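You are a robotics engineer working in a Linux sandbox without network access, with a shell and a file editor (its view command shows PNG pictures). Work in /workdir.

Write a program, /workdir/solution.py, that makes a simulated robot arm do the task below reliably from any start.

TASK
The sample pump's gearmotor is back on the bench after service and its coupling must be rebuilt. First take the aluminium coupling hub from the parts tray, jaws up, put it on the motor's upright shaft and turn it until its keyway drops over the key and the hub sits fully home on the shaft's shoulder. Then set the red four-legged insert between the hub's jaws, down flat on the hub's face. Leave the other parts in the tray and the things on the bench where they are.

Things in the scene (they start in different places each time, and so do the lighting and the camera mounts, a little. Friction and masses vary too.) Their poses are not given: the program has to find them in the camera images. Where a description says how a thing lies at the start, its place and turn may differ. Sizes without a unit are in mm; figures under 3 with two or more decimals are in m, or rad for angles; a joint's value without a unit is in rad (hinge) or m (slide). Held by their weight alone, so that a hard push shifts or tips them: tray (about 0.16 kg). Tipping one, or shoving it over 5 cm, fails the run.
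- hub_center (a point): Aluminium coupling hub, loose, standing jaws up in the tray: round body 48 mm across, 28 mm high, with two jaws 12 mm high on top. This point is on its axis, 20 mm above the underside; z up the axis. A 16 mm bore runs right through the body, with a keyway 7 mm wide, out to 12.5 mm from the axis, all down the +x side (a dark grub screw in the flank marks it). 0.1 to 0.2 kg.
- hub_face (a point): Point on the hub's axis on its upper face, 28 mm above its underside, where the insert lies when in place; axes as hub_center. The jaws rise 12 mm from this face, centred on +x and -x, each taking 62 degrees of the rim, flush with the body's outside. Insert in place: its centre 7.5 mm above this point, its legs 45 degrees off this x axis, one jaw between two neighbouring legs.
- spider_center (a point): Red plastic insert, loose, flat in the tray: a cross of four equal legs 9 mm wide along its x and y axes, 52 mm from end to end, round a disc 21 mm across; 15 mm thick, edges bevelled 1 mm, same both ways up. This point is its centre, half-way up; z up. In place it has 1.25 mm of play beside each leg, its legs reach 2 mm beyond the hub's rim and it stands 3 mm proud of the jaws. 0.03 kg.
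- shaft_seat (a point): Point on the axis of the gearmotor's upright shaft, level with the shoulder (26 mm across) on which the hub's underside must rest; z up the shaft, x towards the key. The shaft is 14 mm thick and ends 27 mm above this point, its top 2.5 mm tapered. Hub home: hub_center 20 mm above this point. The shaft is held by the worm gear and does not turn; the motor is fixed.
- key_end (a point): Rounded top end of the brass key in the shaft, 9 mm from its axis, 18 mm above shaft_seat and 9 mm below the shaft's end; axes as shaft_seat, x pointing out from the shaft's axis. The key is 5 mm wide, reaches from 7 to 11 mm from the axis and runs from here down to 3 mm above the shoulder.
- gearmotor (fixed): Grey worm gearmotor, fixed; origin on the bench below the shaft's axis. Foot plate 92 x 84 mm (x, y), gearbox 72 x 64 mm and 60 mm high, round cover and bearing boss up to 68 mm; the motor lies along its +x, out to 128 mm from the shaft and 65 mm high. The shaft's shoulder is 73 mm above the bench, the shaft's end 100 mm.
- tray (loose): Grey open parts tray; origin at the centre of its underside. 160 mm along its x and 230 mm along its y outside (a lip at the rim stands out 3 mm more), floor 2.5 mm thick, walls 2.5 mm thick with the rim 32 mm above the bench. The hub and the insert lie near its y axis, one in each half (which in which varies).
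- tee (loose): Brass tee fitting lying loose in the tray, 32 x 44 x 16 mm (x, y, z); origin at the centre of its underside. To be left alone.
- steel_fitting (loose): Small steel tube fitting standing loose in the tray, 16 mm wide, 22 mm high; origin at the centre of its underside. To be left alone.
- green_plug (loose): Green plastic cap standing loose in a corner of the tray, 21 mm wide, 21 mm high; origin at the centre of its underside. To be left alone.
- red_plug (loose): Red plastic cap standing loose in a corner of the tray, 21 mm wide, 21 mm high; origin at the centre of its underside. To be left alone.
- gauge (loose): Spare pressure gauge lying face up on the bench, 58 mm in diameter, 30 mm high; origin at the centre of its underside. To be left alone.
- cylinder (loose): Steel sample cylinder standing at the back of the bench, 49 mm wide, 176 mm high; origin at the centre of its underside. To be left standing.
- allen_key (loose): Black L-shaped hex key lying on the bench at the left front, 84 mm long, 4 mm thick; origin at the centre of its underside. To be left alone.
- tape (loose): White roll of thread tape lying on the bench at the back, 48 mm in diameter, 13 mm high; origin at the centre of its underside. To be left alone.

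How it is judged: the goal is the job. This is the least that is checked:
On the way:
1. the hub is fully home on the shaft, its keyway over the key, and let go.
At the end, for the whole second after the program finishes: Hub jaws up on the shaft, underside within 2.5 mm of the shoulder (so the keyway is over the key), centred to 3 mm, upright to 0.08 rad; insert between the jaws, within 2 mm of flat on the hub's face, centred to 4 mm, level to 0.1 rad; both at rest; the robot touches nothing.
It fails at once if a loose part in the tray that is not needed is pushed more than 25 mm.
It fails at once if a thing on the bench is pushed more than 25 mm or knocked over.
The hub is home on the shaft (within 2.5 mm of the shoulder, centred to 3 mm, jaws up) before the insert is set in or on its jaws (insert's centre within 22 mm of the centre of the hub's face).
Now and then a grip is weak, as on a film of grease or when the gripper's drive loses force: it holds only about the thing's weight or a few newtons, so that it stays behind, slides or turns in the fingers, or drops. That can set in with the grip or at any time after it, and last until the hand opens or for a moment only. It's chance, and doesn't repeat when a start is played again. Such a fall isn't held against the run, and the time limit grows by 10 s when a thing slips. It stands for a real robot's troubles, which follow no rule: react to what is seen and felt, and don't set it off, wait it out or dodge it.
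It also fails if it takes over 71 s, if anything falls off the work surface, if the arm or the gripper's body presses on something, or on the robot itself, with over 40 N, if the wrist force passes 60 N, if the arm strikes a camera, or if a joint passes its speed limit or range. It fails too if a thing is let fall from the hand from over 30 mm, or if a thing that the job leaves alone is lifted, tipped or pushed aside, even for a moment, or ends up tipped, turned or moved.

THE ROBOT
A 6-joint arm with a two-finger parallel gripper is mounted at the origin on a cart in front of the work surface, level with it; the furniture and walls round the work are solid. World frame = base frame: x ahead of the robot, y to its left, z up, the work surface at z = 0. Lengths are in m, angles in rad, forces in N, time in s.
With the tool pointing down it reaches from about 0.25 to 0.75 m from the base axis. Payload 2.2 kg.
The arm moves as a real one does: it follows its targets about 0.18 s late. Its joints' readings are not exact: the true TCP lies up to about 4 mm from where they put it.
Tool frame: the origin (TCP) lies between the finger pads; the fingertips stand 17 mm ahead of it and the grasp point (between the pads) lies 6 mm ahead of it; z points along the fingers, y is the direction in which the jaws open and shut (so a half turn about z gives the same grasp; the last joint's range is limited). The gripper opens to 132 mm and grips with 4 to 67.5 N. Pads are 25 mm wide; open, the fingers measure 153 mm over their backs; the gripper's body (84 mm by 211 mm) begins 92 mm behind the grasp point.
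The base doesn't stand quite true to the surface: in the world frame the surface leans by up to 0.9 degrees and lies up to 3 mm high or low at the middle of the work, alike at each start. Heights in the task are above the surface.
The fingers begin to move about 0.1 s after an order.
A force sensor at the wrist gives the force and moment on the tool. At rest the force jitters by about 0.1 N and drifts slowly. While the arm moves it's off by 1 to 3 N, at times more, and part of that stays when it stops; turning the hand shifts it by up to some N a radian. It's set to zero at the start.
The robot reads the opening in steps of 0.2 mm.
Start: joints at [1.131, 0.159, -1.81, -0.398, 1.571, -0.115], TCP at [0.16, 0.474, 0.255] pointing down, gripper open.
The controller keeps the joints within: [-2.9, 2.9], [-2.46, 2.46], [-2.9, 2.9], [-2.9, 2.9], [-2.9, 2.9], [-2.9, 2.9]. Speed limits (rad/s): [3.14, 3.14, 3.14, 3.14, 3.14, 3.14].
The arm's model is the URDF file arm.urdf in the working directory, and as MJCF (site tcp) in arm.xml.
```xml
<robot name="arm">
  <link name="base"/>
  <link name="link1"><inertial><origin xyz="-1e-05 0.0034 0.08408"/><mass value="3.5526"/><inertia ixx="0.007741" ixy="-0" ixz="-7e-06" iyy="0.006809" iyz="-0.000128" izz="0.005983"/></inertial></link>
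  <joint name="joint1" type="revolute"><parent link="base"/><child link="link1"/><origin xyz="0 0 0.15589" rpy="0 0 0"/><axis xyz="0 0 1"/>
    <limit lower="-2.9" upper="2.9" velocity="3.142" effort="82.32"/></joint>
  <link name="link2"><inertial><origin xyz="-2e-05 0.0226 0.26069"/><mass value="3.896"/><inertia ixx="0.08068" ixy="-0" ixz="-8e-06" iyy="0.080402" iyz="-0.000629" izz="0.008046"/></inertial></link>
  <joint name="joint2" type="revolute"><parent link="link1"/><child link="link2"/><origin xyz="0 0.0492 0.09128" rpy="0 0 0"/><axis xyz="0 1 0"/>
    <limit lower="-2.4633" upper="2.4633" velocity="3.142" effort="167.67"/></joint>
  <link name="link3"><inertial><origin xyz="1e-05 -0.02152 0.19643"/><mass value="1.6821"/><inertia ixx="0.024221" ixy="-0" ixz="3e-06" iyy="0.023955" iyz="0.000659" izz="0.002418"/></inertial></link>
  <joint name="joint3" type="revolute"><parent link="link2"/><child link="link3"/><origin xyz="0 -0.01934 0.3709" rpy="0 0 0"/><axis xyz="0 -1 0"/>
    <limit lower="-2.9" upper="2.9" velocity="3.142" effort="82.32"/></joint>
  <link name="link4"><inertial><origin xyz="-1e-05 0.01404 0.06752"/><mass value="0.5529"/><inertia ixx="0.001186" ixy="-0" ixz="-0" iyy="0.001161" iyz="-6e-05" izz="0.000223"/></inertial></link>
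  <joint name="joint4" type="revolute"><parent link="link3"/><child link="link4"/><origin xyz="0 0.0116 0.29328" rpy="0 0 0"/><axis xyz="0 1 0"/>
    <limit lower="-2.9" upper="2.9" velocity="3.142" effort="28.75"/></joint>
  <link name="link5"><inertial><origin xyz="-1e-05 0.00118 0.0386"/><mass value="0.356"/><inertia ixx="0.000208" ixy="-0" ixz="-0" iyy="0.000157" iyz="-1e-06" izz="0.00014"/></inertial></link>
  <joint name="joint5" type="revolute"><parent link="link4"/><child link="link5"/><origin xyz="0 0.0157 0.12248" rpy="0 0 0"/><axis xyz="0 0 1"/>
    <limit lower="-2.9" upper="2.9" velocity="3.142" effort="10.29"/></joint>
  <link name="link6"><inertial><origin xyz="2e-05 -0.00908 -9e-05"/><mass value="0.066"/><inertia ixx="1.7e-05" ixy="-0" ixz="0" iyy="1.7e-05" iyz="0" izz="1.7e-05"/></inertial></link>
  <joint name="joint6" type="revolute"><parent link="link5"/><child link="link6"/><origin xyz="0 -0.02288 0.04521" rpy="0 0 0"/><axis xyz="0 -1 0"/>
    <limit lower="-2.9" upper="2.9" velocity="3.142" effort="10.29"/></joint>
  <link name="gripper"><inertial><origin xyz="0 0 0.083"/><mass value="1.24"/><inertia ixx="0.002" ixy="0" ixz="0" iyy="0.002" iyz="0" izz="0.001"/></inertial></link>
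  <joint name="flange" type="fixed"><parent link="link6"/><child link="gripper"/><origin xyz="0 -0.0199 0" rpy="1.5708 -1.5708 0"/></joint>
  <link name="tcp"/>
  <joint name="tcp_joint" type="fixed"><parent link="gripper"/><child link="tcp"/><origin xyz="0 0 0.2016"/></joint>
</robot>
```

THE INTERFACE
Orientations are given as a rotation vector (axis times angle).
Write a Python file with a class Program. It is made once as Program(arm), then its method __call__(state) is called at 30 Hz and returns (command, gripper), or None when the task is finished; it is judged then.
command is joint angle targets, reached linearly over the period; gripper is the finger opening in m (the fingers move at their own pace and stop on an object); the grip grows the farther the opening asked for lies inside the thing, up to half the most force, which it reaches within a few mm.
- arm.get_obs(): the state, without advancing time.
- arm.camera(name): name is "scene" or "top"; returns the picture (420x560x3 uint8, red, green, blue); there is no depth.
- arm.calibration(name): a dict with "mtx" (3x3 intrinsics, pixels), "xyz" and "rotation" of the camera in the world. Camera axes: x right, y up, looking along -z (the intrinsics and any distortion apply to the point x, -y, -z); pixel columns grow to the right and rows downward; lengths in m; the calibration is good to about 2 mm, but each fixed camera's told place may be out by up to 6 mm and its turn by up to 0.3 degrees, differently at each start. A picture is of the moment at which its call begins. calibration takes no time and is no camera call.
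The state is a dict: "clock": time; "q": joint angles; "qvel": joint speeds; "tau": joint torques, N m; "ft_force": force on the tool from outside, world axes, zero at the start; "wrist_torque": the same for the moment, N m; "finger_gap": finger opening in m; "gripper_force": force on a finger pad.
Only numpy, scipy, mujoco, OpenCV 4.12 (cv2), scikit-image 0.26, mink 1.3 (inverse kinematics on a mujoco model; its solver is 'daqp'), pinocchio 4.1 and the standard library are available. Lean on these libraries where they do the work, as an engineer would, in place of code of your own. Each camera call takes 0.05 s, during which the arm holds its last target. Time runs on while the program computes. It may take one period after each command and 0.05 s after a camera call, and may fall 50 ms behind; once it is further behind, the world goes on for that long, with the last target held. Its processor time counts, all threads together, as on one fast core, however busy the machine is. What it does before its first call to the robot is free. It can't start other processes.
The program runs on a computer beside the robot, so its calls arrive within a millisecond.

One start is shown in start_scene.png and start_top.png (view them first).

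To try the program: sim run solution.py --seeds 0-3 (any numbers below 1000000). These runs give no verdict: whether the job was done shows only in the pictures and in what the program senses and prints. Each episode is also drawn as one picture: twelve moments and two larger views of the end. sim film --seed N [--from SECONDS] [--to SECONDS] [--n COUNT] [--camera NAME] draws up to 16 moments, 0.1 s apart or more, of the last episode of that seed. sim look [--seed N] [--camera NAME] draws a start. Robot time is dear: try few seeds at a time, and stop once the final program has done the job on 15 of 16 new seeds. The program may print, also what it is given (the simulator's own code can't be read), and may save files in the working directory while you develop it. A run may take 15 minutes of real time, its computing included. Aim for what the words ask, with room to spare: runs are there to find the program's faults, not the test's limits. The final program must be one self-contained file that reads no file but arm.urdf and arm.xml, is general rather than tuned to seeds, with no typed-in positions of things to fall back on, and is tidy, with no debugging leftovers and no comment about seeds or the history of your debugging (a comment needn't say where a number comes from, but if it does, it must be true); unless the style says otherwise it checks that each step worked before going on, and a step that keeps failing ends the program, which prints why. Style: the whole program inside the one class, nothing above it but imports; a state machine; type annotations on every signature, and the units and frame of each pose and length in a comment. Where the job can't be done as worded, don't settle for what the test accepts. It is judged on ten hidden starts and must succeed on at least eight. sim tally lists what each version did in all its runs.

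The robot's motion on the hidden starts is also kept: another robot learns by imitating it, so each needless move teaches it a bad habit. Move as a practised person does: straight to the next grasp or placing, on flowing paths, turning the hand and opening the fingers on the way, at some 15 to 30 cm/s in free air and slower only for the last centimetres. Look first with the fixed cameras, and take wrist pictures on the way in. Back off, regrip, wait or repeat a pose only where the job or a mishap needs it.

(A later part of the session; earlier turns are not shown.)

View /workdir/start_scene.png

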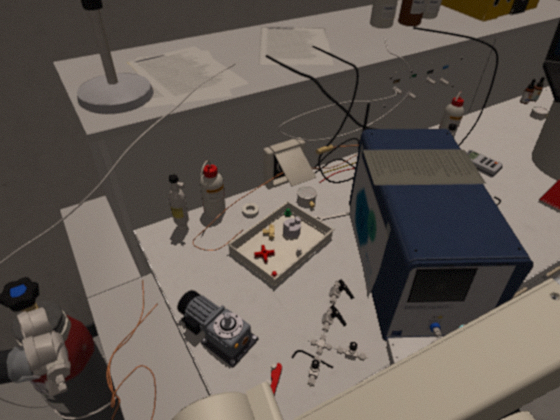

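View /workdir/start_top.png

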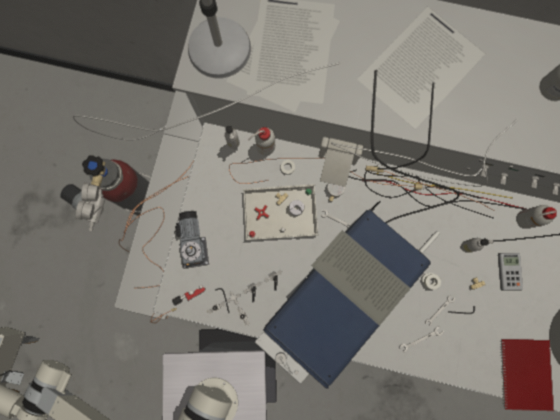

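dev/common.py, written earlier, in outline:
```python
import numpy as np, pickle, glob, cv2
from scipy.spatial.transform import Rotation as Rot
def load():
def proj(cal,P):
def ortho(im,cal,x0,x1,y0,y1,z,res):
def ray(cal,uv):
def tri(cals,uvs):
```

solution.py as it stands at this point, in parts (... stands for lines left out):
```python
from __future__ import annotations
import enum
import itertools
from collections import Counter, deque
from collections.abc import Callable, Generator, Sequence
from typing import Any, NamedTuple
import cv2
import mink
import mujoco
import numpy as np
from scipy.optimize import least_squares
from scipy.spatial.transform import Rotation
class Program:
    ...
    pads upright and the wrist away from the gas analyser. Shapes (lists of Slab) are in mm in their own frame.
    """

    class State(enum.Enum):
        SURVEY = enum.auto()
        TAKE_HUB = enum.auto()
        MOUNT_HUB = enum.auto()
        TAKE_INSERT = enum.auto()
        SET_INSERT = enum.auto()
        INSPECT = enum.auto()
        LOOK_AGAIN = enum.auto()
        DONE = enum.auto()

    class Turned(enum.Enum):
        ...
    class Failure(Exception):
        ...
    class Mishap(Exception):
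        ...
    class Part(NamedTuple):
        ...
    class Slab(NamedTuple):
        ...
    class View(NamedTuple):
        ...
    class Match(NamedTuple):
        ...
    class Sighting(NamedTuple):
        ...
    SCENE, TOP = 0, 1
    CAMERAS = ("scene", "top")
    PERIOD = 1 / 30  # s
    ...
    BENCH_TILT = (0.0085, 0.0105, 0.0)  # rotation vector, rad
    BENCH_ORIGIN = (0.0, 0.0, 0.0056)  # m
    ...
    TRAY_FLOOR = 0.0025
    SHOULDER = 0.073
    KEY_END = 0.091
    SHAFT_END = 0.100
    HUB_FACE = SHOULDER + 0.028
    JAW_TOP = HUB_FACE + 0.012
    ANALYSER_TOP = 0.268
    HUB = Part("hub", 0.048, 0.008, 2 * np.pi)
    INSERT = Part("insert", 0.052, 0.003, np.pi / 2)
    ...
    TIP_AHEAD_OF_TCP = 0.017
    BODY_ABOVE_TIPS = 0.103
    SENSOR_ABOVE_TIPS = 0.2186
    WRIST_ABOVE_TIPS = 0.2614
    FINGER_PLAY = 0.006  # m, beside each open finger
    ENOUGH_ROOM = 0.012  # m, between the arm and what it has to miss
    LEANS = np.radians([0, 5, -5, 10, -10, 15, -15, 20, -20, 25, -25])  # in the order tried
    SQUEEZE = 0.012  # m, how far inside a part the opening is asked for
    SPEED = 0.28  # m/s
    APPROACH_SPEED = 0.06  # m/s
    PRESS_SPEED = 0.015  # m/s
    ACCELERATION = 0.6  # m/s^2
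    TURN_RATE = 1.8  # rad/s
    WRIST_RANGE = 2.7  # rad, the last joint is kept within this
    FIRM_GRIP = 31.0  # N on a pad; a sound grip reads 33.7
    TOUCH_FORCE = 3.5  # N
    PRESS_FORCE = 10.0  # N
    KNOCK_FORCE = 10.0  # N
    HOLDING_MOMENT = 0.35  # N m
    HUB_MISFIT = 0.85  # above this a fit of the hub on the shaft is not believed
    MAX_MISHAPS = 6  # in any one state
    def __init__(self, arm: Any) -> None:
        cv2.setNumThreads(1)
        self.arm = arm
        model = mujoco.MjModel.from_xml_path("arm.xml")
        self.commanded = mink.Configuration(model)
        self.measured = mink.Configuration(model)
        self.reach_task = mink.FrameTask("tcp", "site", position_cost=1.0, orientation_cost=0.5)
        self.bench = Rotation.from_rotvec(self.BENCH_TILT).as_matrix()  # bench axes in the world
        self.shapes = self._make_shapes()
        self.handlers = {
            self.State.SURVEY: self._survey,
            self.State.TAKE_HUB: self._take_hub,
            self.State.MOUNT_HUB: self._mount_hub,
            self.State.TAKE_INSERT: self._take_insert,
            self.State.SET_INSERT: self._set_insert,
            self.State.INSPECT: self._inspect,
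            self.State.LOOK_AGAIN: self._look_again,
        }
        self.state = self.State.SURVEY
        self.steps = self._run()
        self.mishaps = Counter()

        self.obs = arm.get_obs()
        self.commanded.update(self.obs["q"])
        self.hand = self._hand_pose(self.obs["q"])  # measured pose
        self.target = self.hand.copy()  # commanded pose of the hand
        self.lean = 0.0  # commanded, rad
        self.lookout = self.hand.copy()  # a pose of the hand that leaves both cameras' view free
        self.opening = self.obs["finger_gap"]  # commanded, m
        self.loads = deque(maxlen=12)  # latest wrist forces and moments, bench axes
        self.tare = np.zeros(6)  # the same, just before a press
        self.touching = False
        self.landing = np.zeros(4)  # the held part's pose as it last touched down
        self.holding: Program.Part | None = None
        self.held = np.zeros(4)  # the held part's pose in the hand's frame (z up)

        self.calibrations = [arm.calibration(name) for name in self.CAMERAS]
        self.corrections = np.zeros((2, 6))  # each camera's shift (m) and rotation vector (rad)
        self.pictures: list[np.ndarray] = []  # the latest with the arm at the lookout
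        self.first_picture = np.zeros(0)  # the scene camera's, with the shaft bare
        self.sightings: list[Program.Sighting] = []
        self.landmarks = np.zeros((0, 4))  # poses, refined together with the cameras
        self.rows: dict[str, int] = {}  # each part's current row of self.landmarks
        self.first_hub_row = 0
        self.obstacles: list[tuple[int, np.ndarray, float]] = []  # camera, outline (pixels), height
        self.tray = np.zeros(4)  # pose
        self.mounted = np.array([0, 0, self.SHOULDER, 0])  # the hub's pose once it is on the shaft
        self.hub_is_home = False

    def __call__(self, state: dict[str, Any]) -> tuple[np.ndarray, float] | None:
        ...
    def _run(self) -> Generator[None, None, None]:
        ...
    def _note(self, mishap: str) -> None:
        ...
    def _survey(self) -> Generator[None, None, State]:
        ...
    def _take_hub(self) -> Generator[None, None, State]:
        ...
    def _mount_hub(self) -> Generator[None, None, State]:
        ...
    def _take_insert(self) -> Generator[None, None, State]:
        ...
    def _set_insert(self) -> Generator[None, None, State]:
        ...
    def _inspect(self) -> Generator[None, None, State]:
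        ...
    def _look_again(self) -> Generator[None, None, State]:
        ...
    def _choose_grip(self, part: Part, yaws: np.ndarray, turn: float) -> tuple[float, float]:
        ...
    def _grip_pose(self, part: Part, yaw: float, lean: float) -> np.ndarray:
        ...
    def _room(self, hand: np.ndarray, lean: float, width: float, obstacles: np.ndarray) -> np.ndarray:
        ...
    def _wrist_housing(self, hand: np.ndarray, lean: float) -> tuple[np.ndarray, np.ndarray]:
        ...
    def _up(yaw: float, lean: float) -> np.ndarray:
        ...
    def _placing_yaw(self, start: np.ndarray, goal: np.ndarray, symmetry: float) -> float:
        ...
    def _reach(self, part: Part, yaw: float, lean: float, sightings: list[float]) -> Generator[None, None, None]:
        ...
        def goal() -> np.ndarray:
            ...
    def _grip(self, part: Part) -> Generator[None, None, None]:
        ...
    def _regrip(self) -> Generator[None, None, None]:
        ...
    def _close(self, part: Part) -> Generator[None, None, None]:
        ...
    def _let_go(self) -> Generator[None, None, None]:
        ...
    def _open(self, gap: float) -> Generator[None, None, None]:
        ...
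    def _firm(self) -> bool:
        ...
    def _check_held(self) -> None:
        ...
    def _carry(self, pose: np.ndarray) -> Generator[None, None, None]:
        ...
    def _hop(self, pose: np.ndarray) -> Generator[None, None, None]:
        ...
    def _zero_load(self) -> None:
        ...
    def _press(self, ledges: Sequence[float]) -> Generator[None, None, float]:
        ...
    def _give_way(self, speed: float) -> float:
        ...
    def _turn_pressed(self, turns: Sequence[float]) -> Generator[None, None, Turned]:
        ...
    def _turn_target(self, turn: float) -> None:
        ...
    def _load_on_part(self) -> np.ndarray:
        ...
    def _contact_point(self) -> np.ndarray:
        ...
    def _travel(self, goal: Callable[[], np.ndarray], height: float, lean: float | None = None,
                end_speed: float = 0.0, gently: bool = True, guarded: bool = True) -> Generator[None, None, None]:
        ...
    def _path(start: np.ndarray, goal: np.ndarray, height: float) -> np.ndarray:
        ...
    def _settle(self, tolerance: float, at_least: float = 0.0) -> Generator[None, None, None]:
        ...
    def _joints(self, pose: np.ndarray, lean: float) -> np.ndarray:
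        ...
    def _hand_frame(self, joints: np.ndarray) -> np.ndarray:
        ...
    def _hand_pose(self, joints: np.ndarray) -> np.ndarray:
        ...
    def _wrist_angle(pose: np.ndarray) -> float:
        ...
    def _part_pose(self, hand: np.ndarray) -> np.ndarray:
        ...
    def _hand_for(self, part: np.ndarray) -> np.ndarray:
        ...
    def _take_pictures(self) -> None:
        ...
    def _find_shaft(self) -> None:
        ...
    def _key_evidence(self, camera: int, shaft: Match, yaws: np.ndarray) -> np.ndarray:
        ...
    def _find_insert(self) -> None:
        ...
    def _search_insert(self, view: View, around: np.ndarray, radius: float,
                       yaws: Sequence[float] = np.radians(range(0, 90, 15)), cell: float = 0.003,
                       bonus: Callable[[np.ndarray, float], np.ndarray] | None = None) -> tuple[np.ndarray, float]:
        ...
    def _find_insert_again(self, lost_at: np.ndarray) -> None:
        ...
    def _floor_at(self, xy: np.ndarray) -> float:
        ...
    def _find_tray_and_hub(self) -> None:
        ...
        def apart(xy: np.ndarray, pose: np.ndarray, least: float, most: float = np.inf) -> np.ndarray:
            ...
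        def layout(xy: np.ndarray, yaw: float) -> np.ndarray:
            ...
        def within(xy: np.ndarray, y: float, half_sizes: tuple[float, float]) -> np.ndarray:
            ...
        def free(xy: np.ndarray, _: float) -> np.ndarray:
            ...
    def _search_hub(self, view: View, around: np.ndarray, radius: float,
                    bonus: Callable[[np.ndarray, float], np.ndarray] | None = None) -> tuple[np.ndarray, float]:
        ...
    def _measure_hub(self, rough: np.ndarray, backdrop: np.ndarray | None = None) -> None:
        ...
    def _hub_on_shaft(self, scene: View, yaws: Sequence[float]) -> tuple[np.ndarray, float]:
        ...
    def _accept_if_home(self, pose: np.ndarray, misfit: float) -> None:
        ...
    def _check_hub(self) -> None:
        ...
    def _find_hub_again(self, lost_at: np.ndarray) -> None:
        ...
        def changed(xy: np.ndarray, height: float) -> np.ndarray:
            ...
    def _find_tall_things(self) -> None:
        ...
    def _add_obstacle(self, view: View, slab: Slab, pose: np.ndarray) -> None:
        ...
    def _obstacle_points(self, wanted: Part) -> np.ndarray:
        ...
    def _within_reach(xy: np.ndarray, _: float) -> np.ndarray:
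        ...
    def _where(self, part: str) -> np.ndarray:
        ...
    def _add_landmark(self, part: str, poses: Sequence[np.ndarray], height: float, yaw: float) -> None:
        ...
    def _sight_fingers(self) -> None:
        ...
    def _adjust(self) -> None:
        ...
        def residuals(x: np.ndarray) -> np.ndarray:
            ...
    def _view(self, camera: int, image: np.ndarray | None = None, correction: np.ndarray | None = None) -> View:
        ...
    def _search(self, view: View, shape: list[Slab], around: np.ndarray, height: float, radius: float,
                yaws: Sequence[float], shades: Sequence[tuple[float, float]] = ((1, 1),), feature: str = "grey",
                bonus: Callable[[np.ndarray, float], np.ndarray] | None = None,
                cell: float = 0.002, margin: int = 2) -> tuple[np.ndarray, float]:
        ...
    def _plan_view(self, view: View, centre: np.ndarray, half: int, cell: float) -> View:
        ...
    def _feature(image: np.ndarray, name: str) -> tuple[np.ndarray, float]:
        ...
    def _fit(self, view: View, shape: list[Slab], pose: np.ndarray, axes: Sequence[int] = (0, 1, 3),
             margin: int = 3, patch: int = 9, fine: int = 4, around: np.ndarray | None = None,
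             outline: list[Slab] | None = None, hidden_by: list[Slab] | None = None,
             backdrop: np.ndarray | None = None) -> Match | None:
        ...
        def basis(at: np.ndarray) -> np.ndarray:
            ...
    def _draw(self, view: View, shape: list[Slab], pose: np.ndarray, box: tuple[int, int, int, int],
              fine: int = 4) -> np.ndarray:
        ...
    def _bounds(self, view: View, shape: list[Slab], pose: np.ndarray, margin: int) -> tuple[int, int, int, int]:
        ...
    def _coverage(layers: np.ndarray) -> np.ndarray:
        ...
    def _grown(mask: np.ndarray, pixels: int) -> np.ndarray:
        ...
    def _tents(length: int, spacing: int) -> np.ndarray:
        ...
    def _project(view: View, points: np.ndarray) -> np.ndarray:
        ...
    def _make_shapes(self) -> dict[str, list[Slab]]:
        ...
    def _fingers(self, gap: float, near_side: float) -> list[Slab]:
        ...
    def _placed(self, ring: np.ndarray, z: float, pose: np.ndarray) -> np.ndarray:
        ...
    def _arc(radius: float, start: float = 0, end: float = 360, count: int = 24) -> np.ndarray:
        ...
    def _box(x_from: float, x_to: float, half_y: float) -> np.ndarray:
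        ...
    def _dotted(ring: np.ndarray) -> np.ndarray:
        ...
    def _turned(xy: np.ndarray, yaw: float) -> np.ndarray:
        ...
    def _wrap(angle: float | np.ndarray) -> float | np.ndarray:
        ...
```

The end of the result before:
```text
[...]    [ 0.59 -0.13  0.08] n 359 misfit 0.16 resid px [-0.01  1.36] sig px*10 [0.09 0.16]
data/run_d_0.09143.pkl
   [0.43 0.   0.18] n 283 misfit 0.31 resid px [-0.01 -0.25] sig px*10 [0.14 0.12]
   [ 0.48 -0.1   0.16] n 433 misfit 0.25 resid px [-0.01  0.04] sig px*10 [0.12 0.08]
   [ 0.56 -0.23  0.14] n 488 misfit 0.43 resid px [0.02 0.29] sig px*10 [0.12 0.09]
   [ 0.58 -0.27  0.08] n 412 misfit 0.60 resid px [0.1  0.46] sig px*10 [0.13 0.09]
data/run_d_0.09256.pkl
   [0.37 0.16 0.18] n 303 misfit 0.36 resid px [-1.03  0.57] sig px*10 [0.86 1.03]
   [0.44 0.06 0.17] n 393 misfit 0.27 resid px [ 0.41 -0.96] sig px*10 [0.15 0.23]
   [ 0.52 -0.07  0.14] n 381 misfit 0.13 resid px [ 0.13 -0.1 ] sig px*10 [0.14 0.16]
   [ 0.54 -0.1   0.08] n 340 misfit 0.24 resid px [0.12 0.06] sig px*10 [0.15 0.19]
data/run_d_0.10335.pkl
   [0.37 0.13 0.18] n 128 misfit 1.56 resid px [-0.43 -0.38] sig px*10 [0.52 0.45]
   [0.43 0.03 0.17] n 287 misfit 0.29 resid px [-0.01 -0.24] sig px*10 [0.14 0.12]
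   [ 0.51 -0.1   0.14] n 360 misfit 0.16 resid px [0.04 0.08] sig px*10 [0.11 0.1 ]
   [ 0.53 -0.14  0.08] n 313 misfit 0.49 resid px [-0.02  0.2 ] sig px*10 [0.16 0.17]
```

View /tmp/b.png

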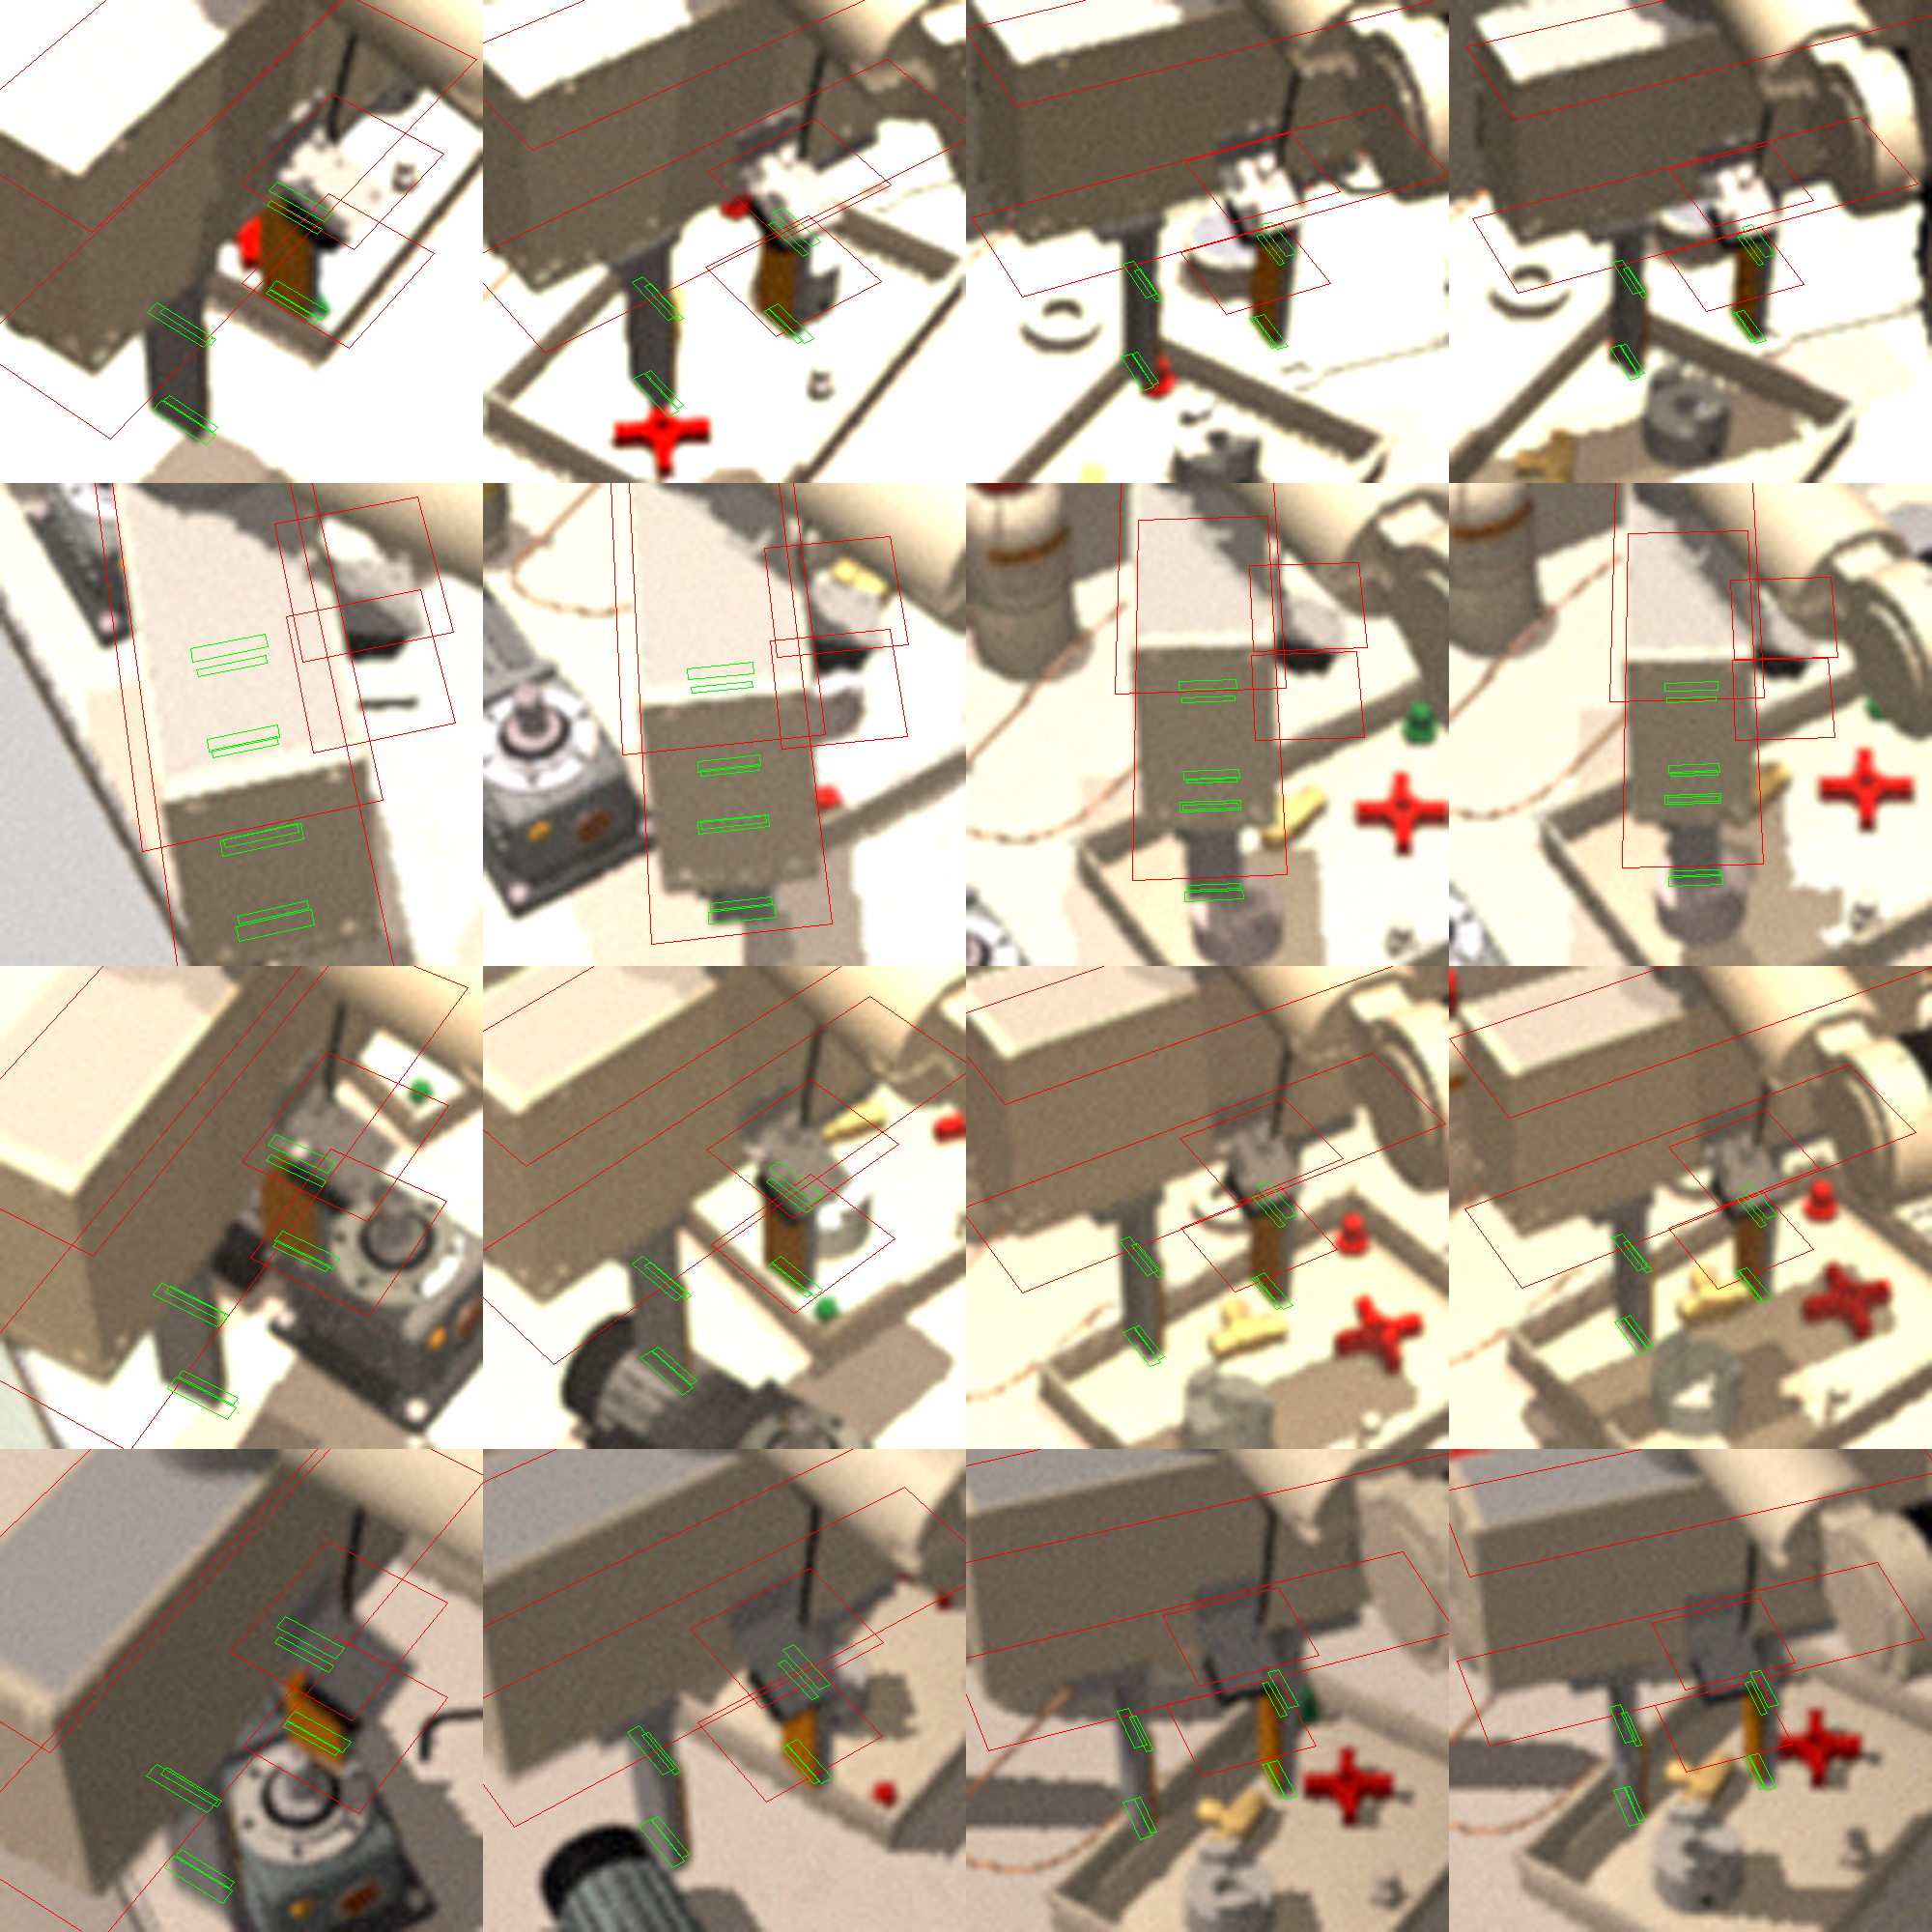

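```bash
cd /workdir && cat > dev/t_cal.py <<'EOF'
import sys; sys.path[:0]=['dev','.']
from common import *
import solution,copy
from scipy.optimize import least_squares
np.set_printoptions(precision=1,suppress=True,linewidth=220)
S,b=solution.Program.Slab,solution.Program._box
OC={'old':[S(98,200,[b(-30,30,108)]),S(88,140,[b(-66,-20,26)])],'new':[S(116,200,[b(-26,26,105)]),S(108,145,[b(-64,-20,23)]),S(85,116,[b(-14,14,55)])]}
def adjust(P,sights):
    cams,pix,sig,pts,rows=(np.array(c) for c in zip(*P.sightings))
    def res(x):
        pts[:,:2]=x[12:].reshape(-1,2)[rows]; e=np.zeros_like(pix); V=[P._view(c,correction=k) for c,k in enumerate(x[:12].reshape(2,6))]
        for c in (0,1): e[cams==c]=P._project(V[c],pts[cams==c])-pix[cams==c]
        return np.r_[(e/.15).ravel(),x[:12]/.004,np.ravel([W@(P._project(V[0],p)-u) for p,u,W in sights])]
    x=least_squares(res,np.r_[P.corrections.ravel(),P.landmarks[:,:2].ravel()],loss='soft_l1',f_scale=2.,max_nfev=8).x
    P.corrections=x[:12].reshape(2,6); P.landmarks[:,:2]=x[12:].reshape(-1,2)
V={'none':None,'old':('old',.6,.25,0,36),'new':('new',.6,.25,0,36),'new g.9':('new',.9,.25,0,36),'cov':('new',1.2,.15,10,36),'cov2':('new',1.2,.2,15,36),'cov 50':('new',1.2,.15,10,50),'cov 25':('new',1.2,.15,10,25)}
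out={k:[] for k in V}
for f in sorted(glob.glob(sys.argv[1])):
    R=pickle.load(open(f,'rb')); rec=R['rec']
    class Arm:
        def get_obs(s): return rec[0]
        def calibration(s,n): return R['cal'][n=='top']
        def camera(s,n): return R['shots'][n=='top'][2]
    P=solution.Program(Arm()); next(P._survey()); c0,l0=P.corrections.copy(),P.landmarks.copy()
    st=lambda t:[l for l in rec if l['clock']<=t+1e-6 or l is rec[0]][-1]['state']
    sh=[s for s in R['shots'][2:] if s[0]=='scene']; chk=[s for s in sh if st(s[1]['clock'])=='TAKE_INSERT']
    if not chk: continue
    M=[l for l in rec if l['state']=='MOUNT_HUB']; g=M[0]['hand']; home=[l for l in M if l['part'][2]<.078 and l['hand'][2]>.07 and l['gripper_force']>25 and np.hypot(*(l['hand']-R['mounted'])[:2])<.01][-1]['hand']
    for k,v in V.items():
        P.corrections,P.landmarks=c0.copy(),l0.copy(); sights=[]
        for n,o,im,corr in ([s for s in sh if st(s[1]['clock'])=='TAKE_HUB'] if v else []):
            sc=P._view(0,im.astype(np.float32)); fr=P._hand_frame(o['q']); vw=P.View(sc.image,sc.matrix@fr,(sc.eye-fr[:3,3])@fr[:3,:3])
            s_=P._fingers(1000*o['finger_gap'],np.copysign(1,vw.eye[1])); m=P._fit(vw,s_,np.zeros(4),axes=(0,1),patch=14,outline=[s._replace(top=v[4]) for s in s_],hidden_by=OC[v[0]],backdrop=P.pictures[0])
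            if m is None or m.misfit>v[1]: continue
            A=np.array([P._project(vw,d)-P._project(vw,np.zeros(3)) for d in np.eye(3)[:2]*1e-3]).T*1e3
            C=v[2]**2*np.eye(2)+v[3]**2*A@m.covariance@A.T
            sights.append((fr[:3,3],P._project(vw,m.pose[:3]),np.linalg.inv(np.linalg.cholesky(C)))); adjust(P,sights)
        e=P._turned(P._where('hub')[:2]-g[:2],-g[3]); felt=home[:2]+P._turned(np.r_[e[0],0],home[3])
        m=P._fit(P._view(0,chk[0][2].astype(np.float32)),P.shapes['hub'],R['mounted'],backdrop=P.first_picture)
        out[k].append(np.r_[m.pose[:2]-felt,P._where('shaft')[:2]-felt]*1e3)
for k,v in out.items():
    v=np.array(v); print('%8s'%k,'hub',np.hypot(*v[:,:2].T),'mean',v[:,:2].mean(0),'rms %.2f'%np.sqrt((v[:,:2]**2).sum(1).mean()),'| shaft',np.hypot(*v[:,2:].T),v[:,2:].mean(0),'rms %.2f'%np.sqrt((v[:,2:]**2).sum(1).mean()))
EOF
OMP_NUM_THREADS=1 python dev/t_cal.py 'data/run_*'
```

```text
    none hub [2.8 9.4 8.6 2.7 1.9 3.1 2.2 2.8 4.3 3.1] mean [0.4 2.5] rms 4.83 | shaft [ 2.6 10.4  7.7  3.5  2.6  2.8  1.9  2.6  3.9  3.4] [-0.3  2.5] rms 4.88
     old hub [0.3 0.1 0.2 1.7 1.9 0.6 1.  1.7 2.  0.7] mean [0.3 0. ] rms 1.23 | shaft [1.3 1.6 1.3 0.7 1.2 1.4 0.7 2.  1.3 0.5] [-0.4  0.1] rms 1.27
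     new hub [0.2 0.2 0.5 1.5 1.3 0.6 1.  1.4 1.8 0.4] mean [ 0.3 -0. ] rms 1.06 | shaft [1.3 1.4 1.1 0.5 0.5 1.3 0.8 1.8 1.2 0.4] [-0.5  0.1] rms 1.12
 new g.9 hub [0.2 0.2 0.5 1.5 1.3 0.6 1.  1.4 1.8 0.4] mean [0.3 0. ] rms 1.06 | shaft [1.  1.4 1.1 0.5 0.5 1.3 0.8 1.8 1.2 0.4] [-0.4  0.1] rms 1.08
     cov hub [0.2 0.2 0.4 1.6 1.2 0.7 0.6 1.2 1.4 0.7] mean [ 0.2 -0.1] rms 0.96 | shaft [1.  1.6 1.  0.7 0.4 1.4 1.  1.7 0.8 0.3] [-0.6  0. ] rms 1.08
    cov2 hub [0.1 0.3 0.7 1.4 1.3 0.6 0.9 1.4 1.3 0.4] mean [0.3 0. ] rms 0.97 | shaft [1.2 1.6 0.8 0.4 0.5 1.4 0.9 1.7 0.6 0.2] [-0.5  0.1] rms 1.05
  cov 50 hub [0.3 0.2 0.5 0.8 1.2 0.6 0.7 1.2 1.5 0.6] mean [0.2 0.1] rms 0.87 | shaft [0.9 1.7 1.  0.5 0.5 1.4 0.9 1.9 0.8 0.2] [-0.6  0.2] rms 1.10
  cov 25 hub [0.2 0.2 0.8 1.7 1.2 0.8 0.5 1.2 1.1 0.7] mean [ 0.2 -0. ] rms 0.96 | shaft [1.2 1.5 0.7 0.9 0.4 1.4 1.1 1.5 0.5 0.3] [-0.6  0. ] rms 1.05
```

```bash
cd /workdir && cat dev/pl.py; python - <<'EOF'
import pickle,numpy as np
np.set_printoptions(precision=2,suppress=True,linewidth=200)
R=pickle.load(open('data/run_d_0.09256.pkl','rb')); print(R['ev'])
sh=R['lm'][R['rows']['shaft']]
t0=[t for t,m in R['ev'] if 'bore' in m][0]
for l in R['rec']:
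    if t0-1.0<l['clock']<t0+3.5 and int(round(l['clock']*30))%2==0: print('%.2f'%l['clock'],(l['part'][:3]-sh[:3])*1e3,(l['target']-l['hand'])[:3]*1e3,l['ft_force']-l['tare'][:3],l['wrist_torque']-l['tare'][3:])
EOF
```

```text
import sys; sys.path[:0]=['dev']
from common import *
R=pickle.load(open(sys.argv[1],'rb')); t0,t1=map(float,sys.argv[2:4]) if len(sys.argv)>2 else (0,99)
L=[l for l in R['rec'] if t0<=l['clock']<=t1]; g=lambda k:np.array([l[k] for l in L]); t=g('clock')
h,tg=g('hand'),g('target'); v=np.linalg.norm(np.gradient(h[:,:3],t,axis=0),axis=1)
plot(t,[('x',np.c_[tg[:,0],h[:,0]]*1e3),('y',np.c_[tg[:,1],h[:,1]]*1e3),('z tgt,hand,part',np.c_[tg[:,2],h[:,2],g('part')[:,2]]*1e3),('yaw',np.degrees(np.c_[tg[:,3],h[:,3]])),('speed',v),('F',g('ft_force')),('T',g('wrist_torque')),('gap,open,force',np.c_[g('finger_gap')*1e3,g('open')*1e3,g('gripper_force')])],'/tmp/p.png',H=150)
[(9.4417, 'the bore missed the shaft'), (11.4417, 'the keyway missed the key'), (26.625, 'the grip weakens at the lift')]
8.47 [ -0.02   0.52 104.08] [ 0.02 -0.52 -3.47] [0.01 0.17 0.04] [-0.  0.  0.]
8.54 [ -0.03   0.52 102.85] [ 0.03 -0.52 -3.25] [-0.12 -0.19 -0.17] [-0. -0. -0.]
8.61 [ -0.02   0.52 101.75] [ 0.02 -0.52 -3.14] [-0.03  0.12 -0.04] [ 0. -0.  0.]
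8.68 [ -0.01   0.51 100.72] [ 0.01 -0.51 -3.1 ] [ 0.01 -0.11  0.31] [-0.  0. -0.]
8.74 [ 0.01  0.51 99.72] [-0.   -0.51 -4.01] [ 0.49 -0.03  0.3 ] [ 0.  0. -0.]
8.81 [ 0.18  0.31 98.85] [-0.2  -0.36 -4.39] [-1.19 -2.73  3.38] [-0.62  0.3   0.  ]
8.88 [ 0.76  0.06 98.32] [-0.9  -0.32 -1.09] [-2.8  -5.25  7.24] [-1.36  0.73  0.  ]
8.94 [ 1.09 -0.2  97.98] [-1.35 -0.39 -1.05] [-2.03 -6.21  6.34] [-1.6   0.46  0.01]
9.01 [ 1.1  -0.23 97.98] [-1.43 -0.68 -1.47] [-1.27 -6.31  5.77] [-1.61  0.34  0.01]
9.07 [ 1.1  -0.23 97.98] [-1.51 -0.99 -1.91] [-1.29 -6.06  5.66] [-1.61  0.35  0.01]
9.14 [ 1.09 -0.22 97.96] [-1.56 -1.32 -2.29] [-1.27 -6.45  6.24] [-1.6   0.37  0.01]
9.21 [ 1.1  -0.23 97.89] [-1.67 -1.63 -2.46] [-1.91 -6.36  7.95] [-1.62  0.49  0.01]
9.28 [ 1.12 -0.24 97.84] [-1.8  -1.95 -2.57] [-2.12 -6.46  8.7 ] [-1.66  0.58  0.01]
9.34 [ 1.14 -0.25 97.8 ] [-1.95 -2.27 -2.62] [-2.36 -6.48  9.13] [-1.7   0.64  0.01]
9.41 [ 1.15 -0.28 97.74] [-2.09 -2.59 -2.65] [-2.2  -6.49  9.13] [-1.68  0.59  0.01]
9.47 [ 1.14 -0.33 97.68] [-1.94 -2.74 -0.84] [-1.93 -6.66  9.79] [-1.7   0.57  0.01]
9.54 [ 1.   -0.88 97.43] [-1.46 -2.22  2.5 ] [-1.38 -3.22  4.2 ] [-0.86  0.32  0.  ]
9.61 [ 0.83 -1.6  97.28] [-1.02 -1.53  5.09] [ 0.12 -0.98  2.36] [-0.28 -0.02  0.01]
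9.68 [-1.14 -2.16 95.97] [ 1.15 -0.99  8.16] [ 2.03 -0.8  -1.18] [-0.33 -0.38  0.01]
9.74 [-1.81 -2.75 96.84] [ 1.95 -0.4   8.41] [-0.1  -0.14 -0.18] [-0.04 -0.01 -0.  ]
9.81 [-1.72 -2.66 99.24] [ 1.91 -0.5   6.47] [-0.22 -0.06 -0.6 ] [0.02 0.01 0.  ]
9.88 [ -0.86  -2.74 102.05] [ 1.05 -0.42  3.66] [-0.35  0.04 -0.23] [ 0.01 -0.02  0.01]
9.94 [ -0.18  -2.86 104.1 ] [ 0.36 -0.3   1.61] [-0.15  0.06  0.06] [ 0.01 -0.02 -0.  ]
10.01 [  0.07  -2.98 105.1 ] [ 0.12 -0.18 -0.39] [ 0.05  0.06 -0.09] [-0.  0. -0.]
10.07 [  0.12  -3.08 105.45] [ 0.07 -0.08 -2.23] [ 0.38 -0.07  0.06] [ 0. -0.  0.]
10.14 [  0.12  -3.14 105.44] [ 0.07 -0.02 -3.21] [ 0.05 -0.01  0.23] [-0.    0.    0.01]
10.21 [  0.29  -3.17 105.53] [-0.1   0.01 -4.3 ] [-0.32 -0.06 -0.54] [-0.    0.03  0.01]
10.28 [  1.44  -3.23 106.03] [-1.25  0.07 -5.74] [0.43 0.17 0.85] [-0.01 -0.03  0.  ]
10.34 [  1.31  -3.23 104.61] [-1.13  0.07 -5.32] [ 0.17 -0.32 -0.01] [-0.  0. -0.]
10.41 [  0.52  -3.2  102.38] [-0.33  0.05 -4.09] [ 0.12 -0.38 -0.27] [0.   0.01 0.  ]
10.47 [  0.1   -3.2  100.57] [ 0.09  0.04 -3.78] [-0.1   0.33 -0.4 ] [-0.    0.   -0.01]
10.54 [ 0.05 -3.21 99.27] [ 0.13  0.05 -4.39] [-0.02 -0.05  0.57] [-0.    0.01  0.  ]
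10.61 [ 0.17 -3.22 98.05] [ 0.02  0.06 -4.11] [-0.23 -0.11  0.48] [ 0.  0. -0.]
10.68 [ 0.17 -3.23 96.56] [ 0.02  0.08 -3.6 ] [0.19 0.35 0.02] [-0.01 -0.01 -0.  ]
10.74 [ 0.06 -3.24 95.09] [ 0.12  0.08 -3.13] [ 0.4   0.22 -0.27] [ 0.01 -0.01 -0.  ]
10.81 [ 0.04 -3.25 93.88] [ 0.15  0.09 -2.92] [-0.25  0.31 -0.09] [-0.    0.   -0.01]
10.88 [ 0.09 -3.26 92.86] [ 0.09  0.1  -2.88] [0.13 0.57 0.34] [-0. -0. -0.]
10.94 [ 0.15 -3.27 91.91] [ 0.04  0.11 -2.88] [0.45 0.67 0.51] [-0.01  0.    0.  ]
11.01 [ 0.17 -3.28 90.95] [ 0.02  0.12 -3.37] [0.61 0.61 0.33] [-0.01 -0.   -0.  ]
11.07 [ 0.54 -3.31 90.43] [-0.4   0.16 -1.46] [-2.64  0.42  5.38] [0.08 0.73 0.01]
11.14 [ 0.67 -3.39 90.01] [-0.87  0.26 -1.  ] [-7.75  0.34 11.57] [0.14 1.76 0.03]
11.21 [ 0.66 -3.38 89.91] [-1.23  0.28 -0.85] [-6.81  0.51 10.43] [0.17 1.58 0.02]
11.28 [ 0.65 -3.38 89.88] [-1.57  0.3  -0.75] [-6.37  0.41 10.84] [0.17 1.49 0.02]
11.34 [ 0.64 -3.38 89.83] [-1.87  0.31 -0.56] [-6.07  0.23 11.7 ] [0.19 1.38 0.02]
11.41 [ 0.63 -3.37 89.78] [-2.14  0.34 -0.27] [-5.62  0.61 12.55] [0.2  1.28 0.01]
11.47 [ 0.61 -3.37 89.71] [-2.52  0.37  0.24] [-4.95  0.5  13.1 ] [0.23 1.15 0.01]
11.54 [ 0.6  -3.36 89.66] [-2.74  0.37  0.69] [-4.45 -0.04 14.06] [0.24 0.92 0.  ]
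11.61 [ 0.58 -3.36 89.59] [-2.84  0.39  1.18] [-2.8   0.77 14.33] [ 0.23  0.64 -0.  ]
11.68 [ 0.56 -3.36 89.54] [-2.84  0.39  1.61] [-1.23  0.49 13.65] [ 0.23  0.29 -0.  ]
11.74 [ 0.54 -3.35 89.51] [-2.83  0.38  1.97] [-0.17  0.09 13.08] [ 0.23 -0.02 -0.  ]
11.81 [ 0.54 -3.36 89.54] [-2.82  0.39  2.06] [ 1.62  0.22 10.17] [ 0.18 -0.33 -0.01]
11.88 [ 0.55 -3.4  89.71] [-2.83  0.43  1.72] [0.86 0.31 8.54] [-0.04 -0.22 -0.02]
11.94 [ 0.59 -3.45 89.87] [-2.87  0.48  1.37] [ 0.82 -0.21  7.95] [-0.07 -0.27 -0.02]
12.01 [ 0.62 -3.51 89.96] [-2.9   0.54  1.16] [ 0.81 -0.94  9.35] [-0.11 -0.21 -0.01]
12.07 [ 0.64 -3.51 89.99] [-2.92  0.54  1.05] [ 0.11 -1.    9.32] [-0.12 -0.12 -0.02]
12.14 [ 0.59 -3.5  89.96] [-2.87  0.53  1.12] [ 1.71 -0.33 10.6 ] [-0.12 -0.45 -0.04]
12.21 [ 0.59 -3.52 89.95] [-2.86  0.54  1.19] [ 1.45 -1.13 10.54] [-0.19 -0.34 -0.02]
12.28 [ 0.59 -3.5  89.95] [-2.86  0.53  1.28] [ 1.11 -1.05 10.95] [-0.17 -0.29 -0.03]
12.34 [ 0.61 -3.49 89.96] [-2.88  0.51  1.41] [ 0.84 -0.49 11.41] [-0.13 -0.26 -0.02]
12.41 [ 0.62 -3.47 89.96] [-2.89  0.49  1.56] [ 0.69 -0.98 11.67] [-0.08 -0.24 -0.02]
12.47 [ 0.63 -3.44 89.96] [-2.89  0.46  1.72] [ 1.05 -0.34 11.57] [-0.03 -0.24 -0.02]
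12.54 [ 0.59 -3.41 90.  ] [-2.86  0.43  1.69] [ 1.55 -0.5   8.75] [ 0.02 -0.28  0.01]
12.61 [ 0.61 -3.41 90.11] [-2.87  0.43  1.41] [ 0.88 -0.51  8.34] [-0.01 -0.2  -0.  ]
12.68 [ 0.61 -3.4  90.12] [-2.88  0.42  1.27] [ 1.13 -0.26  8.8 ] [-0.01 -0.18 -0.01]
12.74 [ 0.62 -3.39 90.12] [-2.88  0.41  1.08] [1.12 0.42 7.77] [-0.01 -0.19 -0.01]
12.81 [ 0.48 -3.36 90.01] [-2.73  0.39  1.13] [1.54 0.05 9.68] [ 0.07 -0.34 -0.01]
12.88 [ 0.48 -3.39 90.01] [-2.7   0.44  1.12] [ 1.96 -0.11  9.88] [-0.09 -0.35 -0.02]
```

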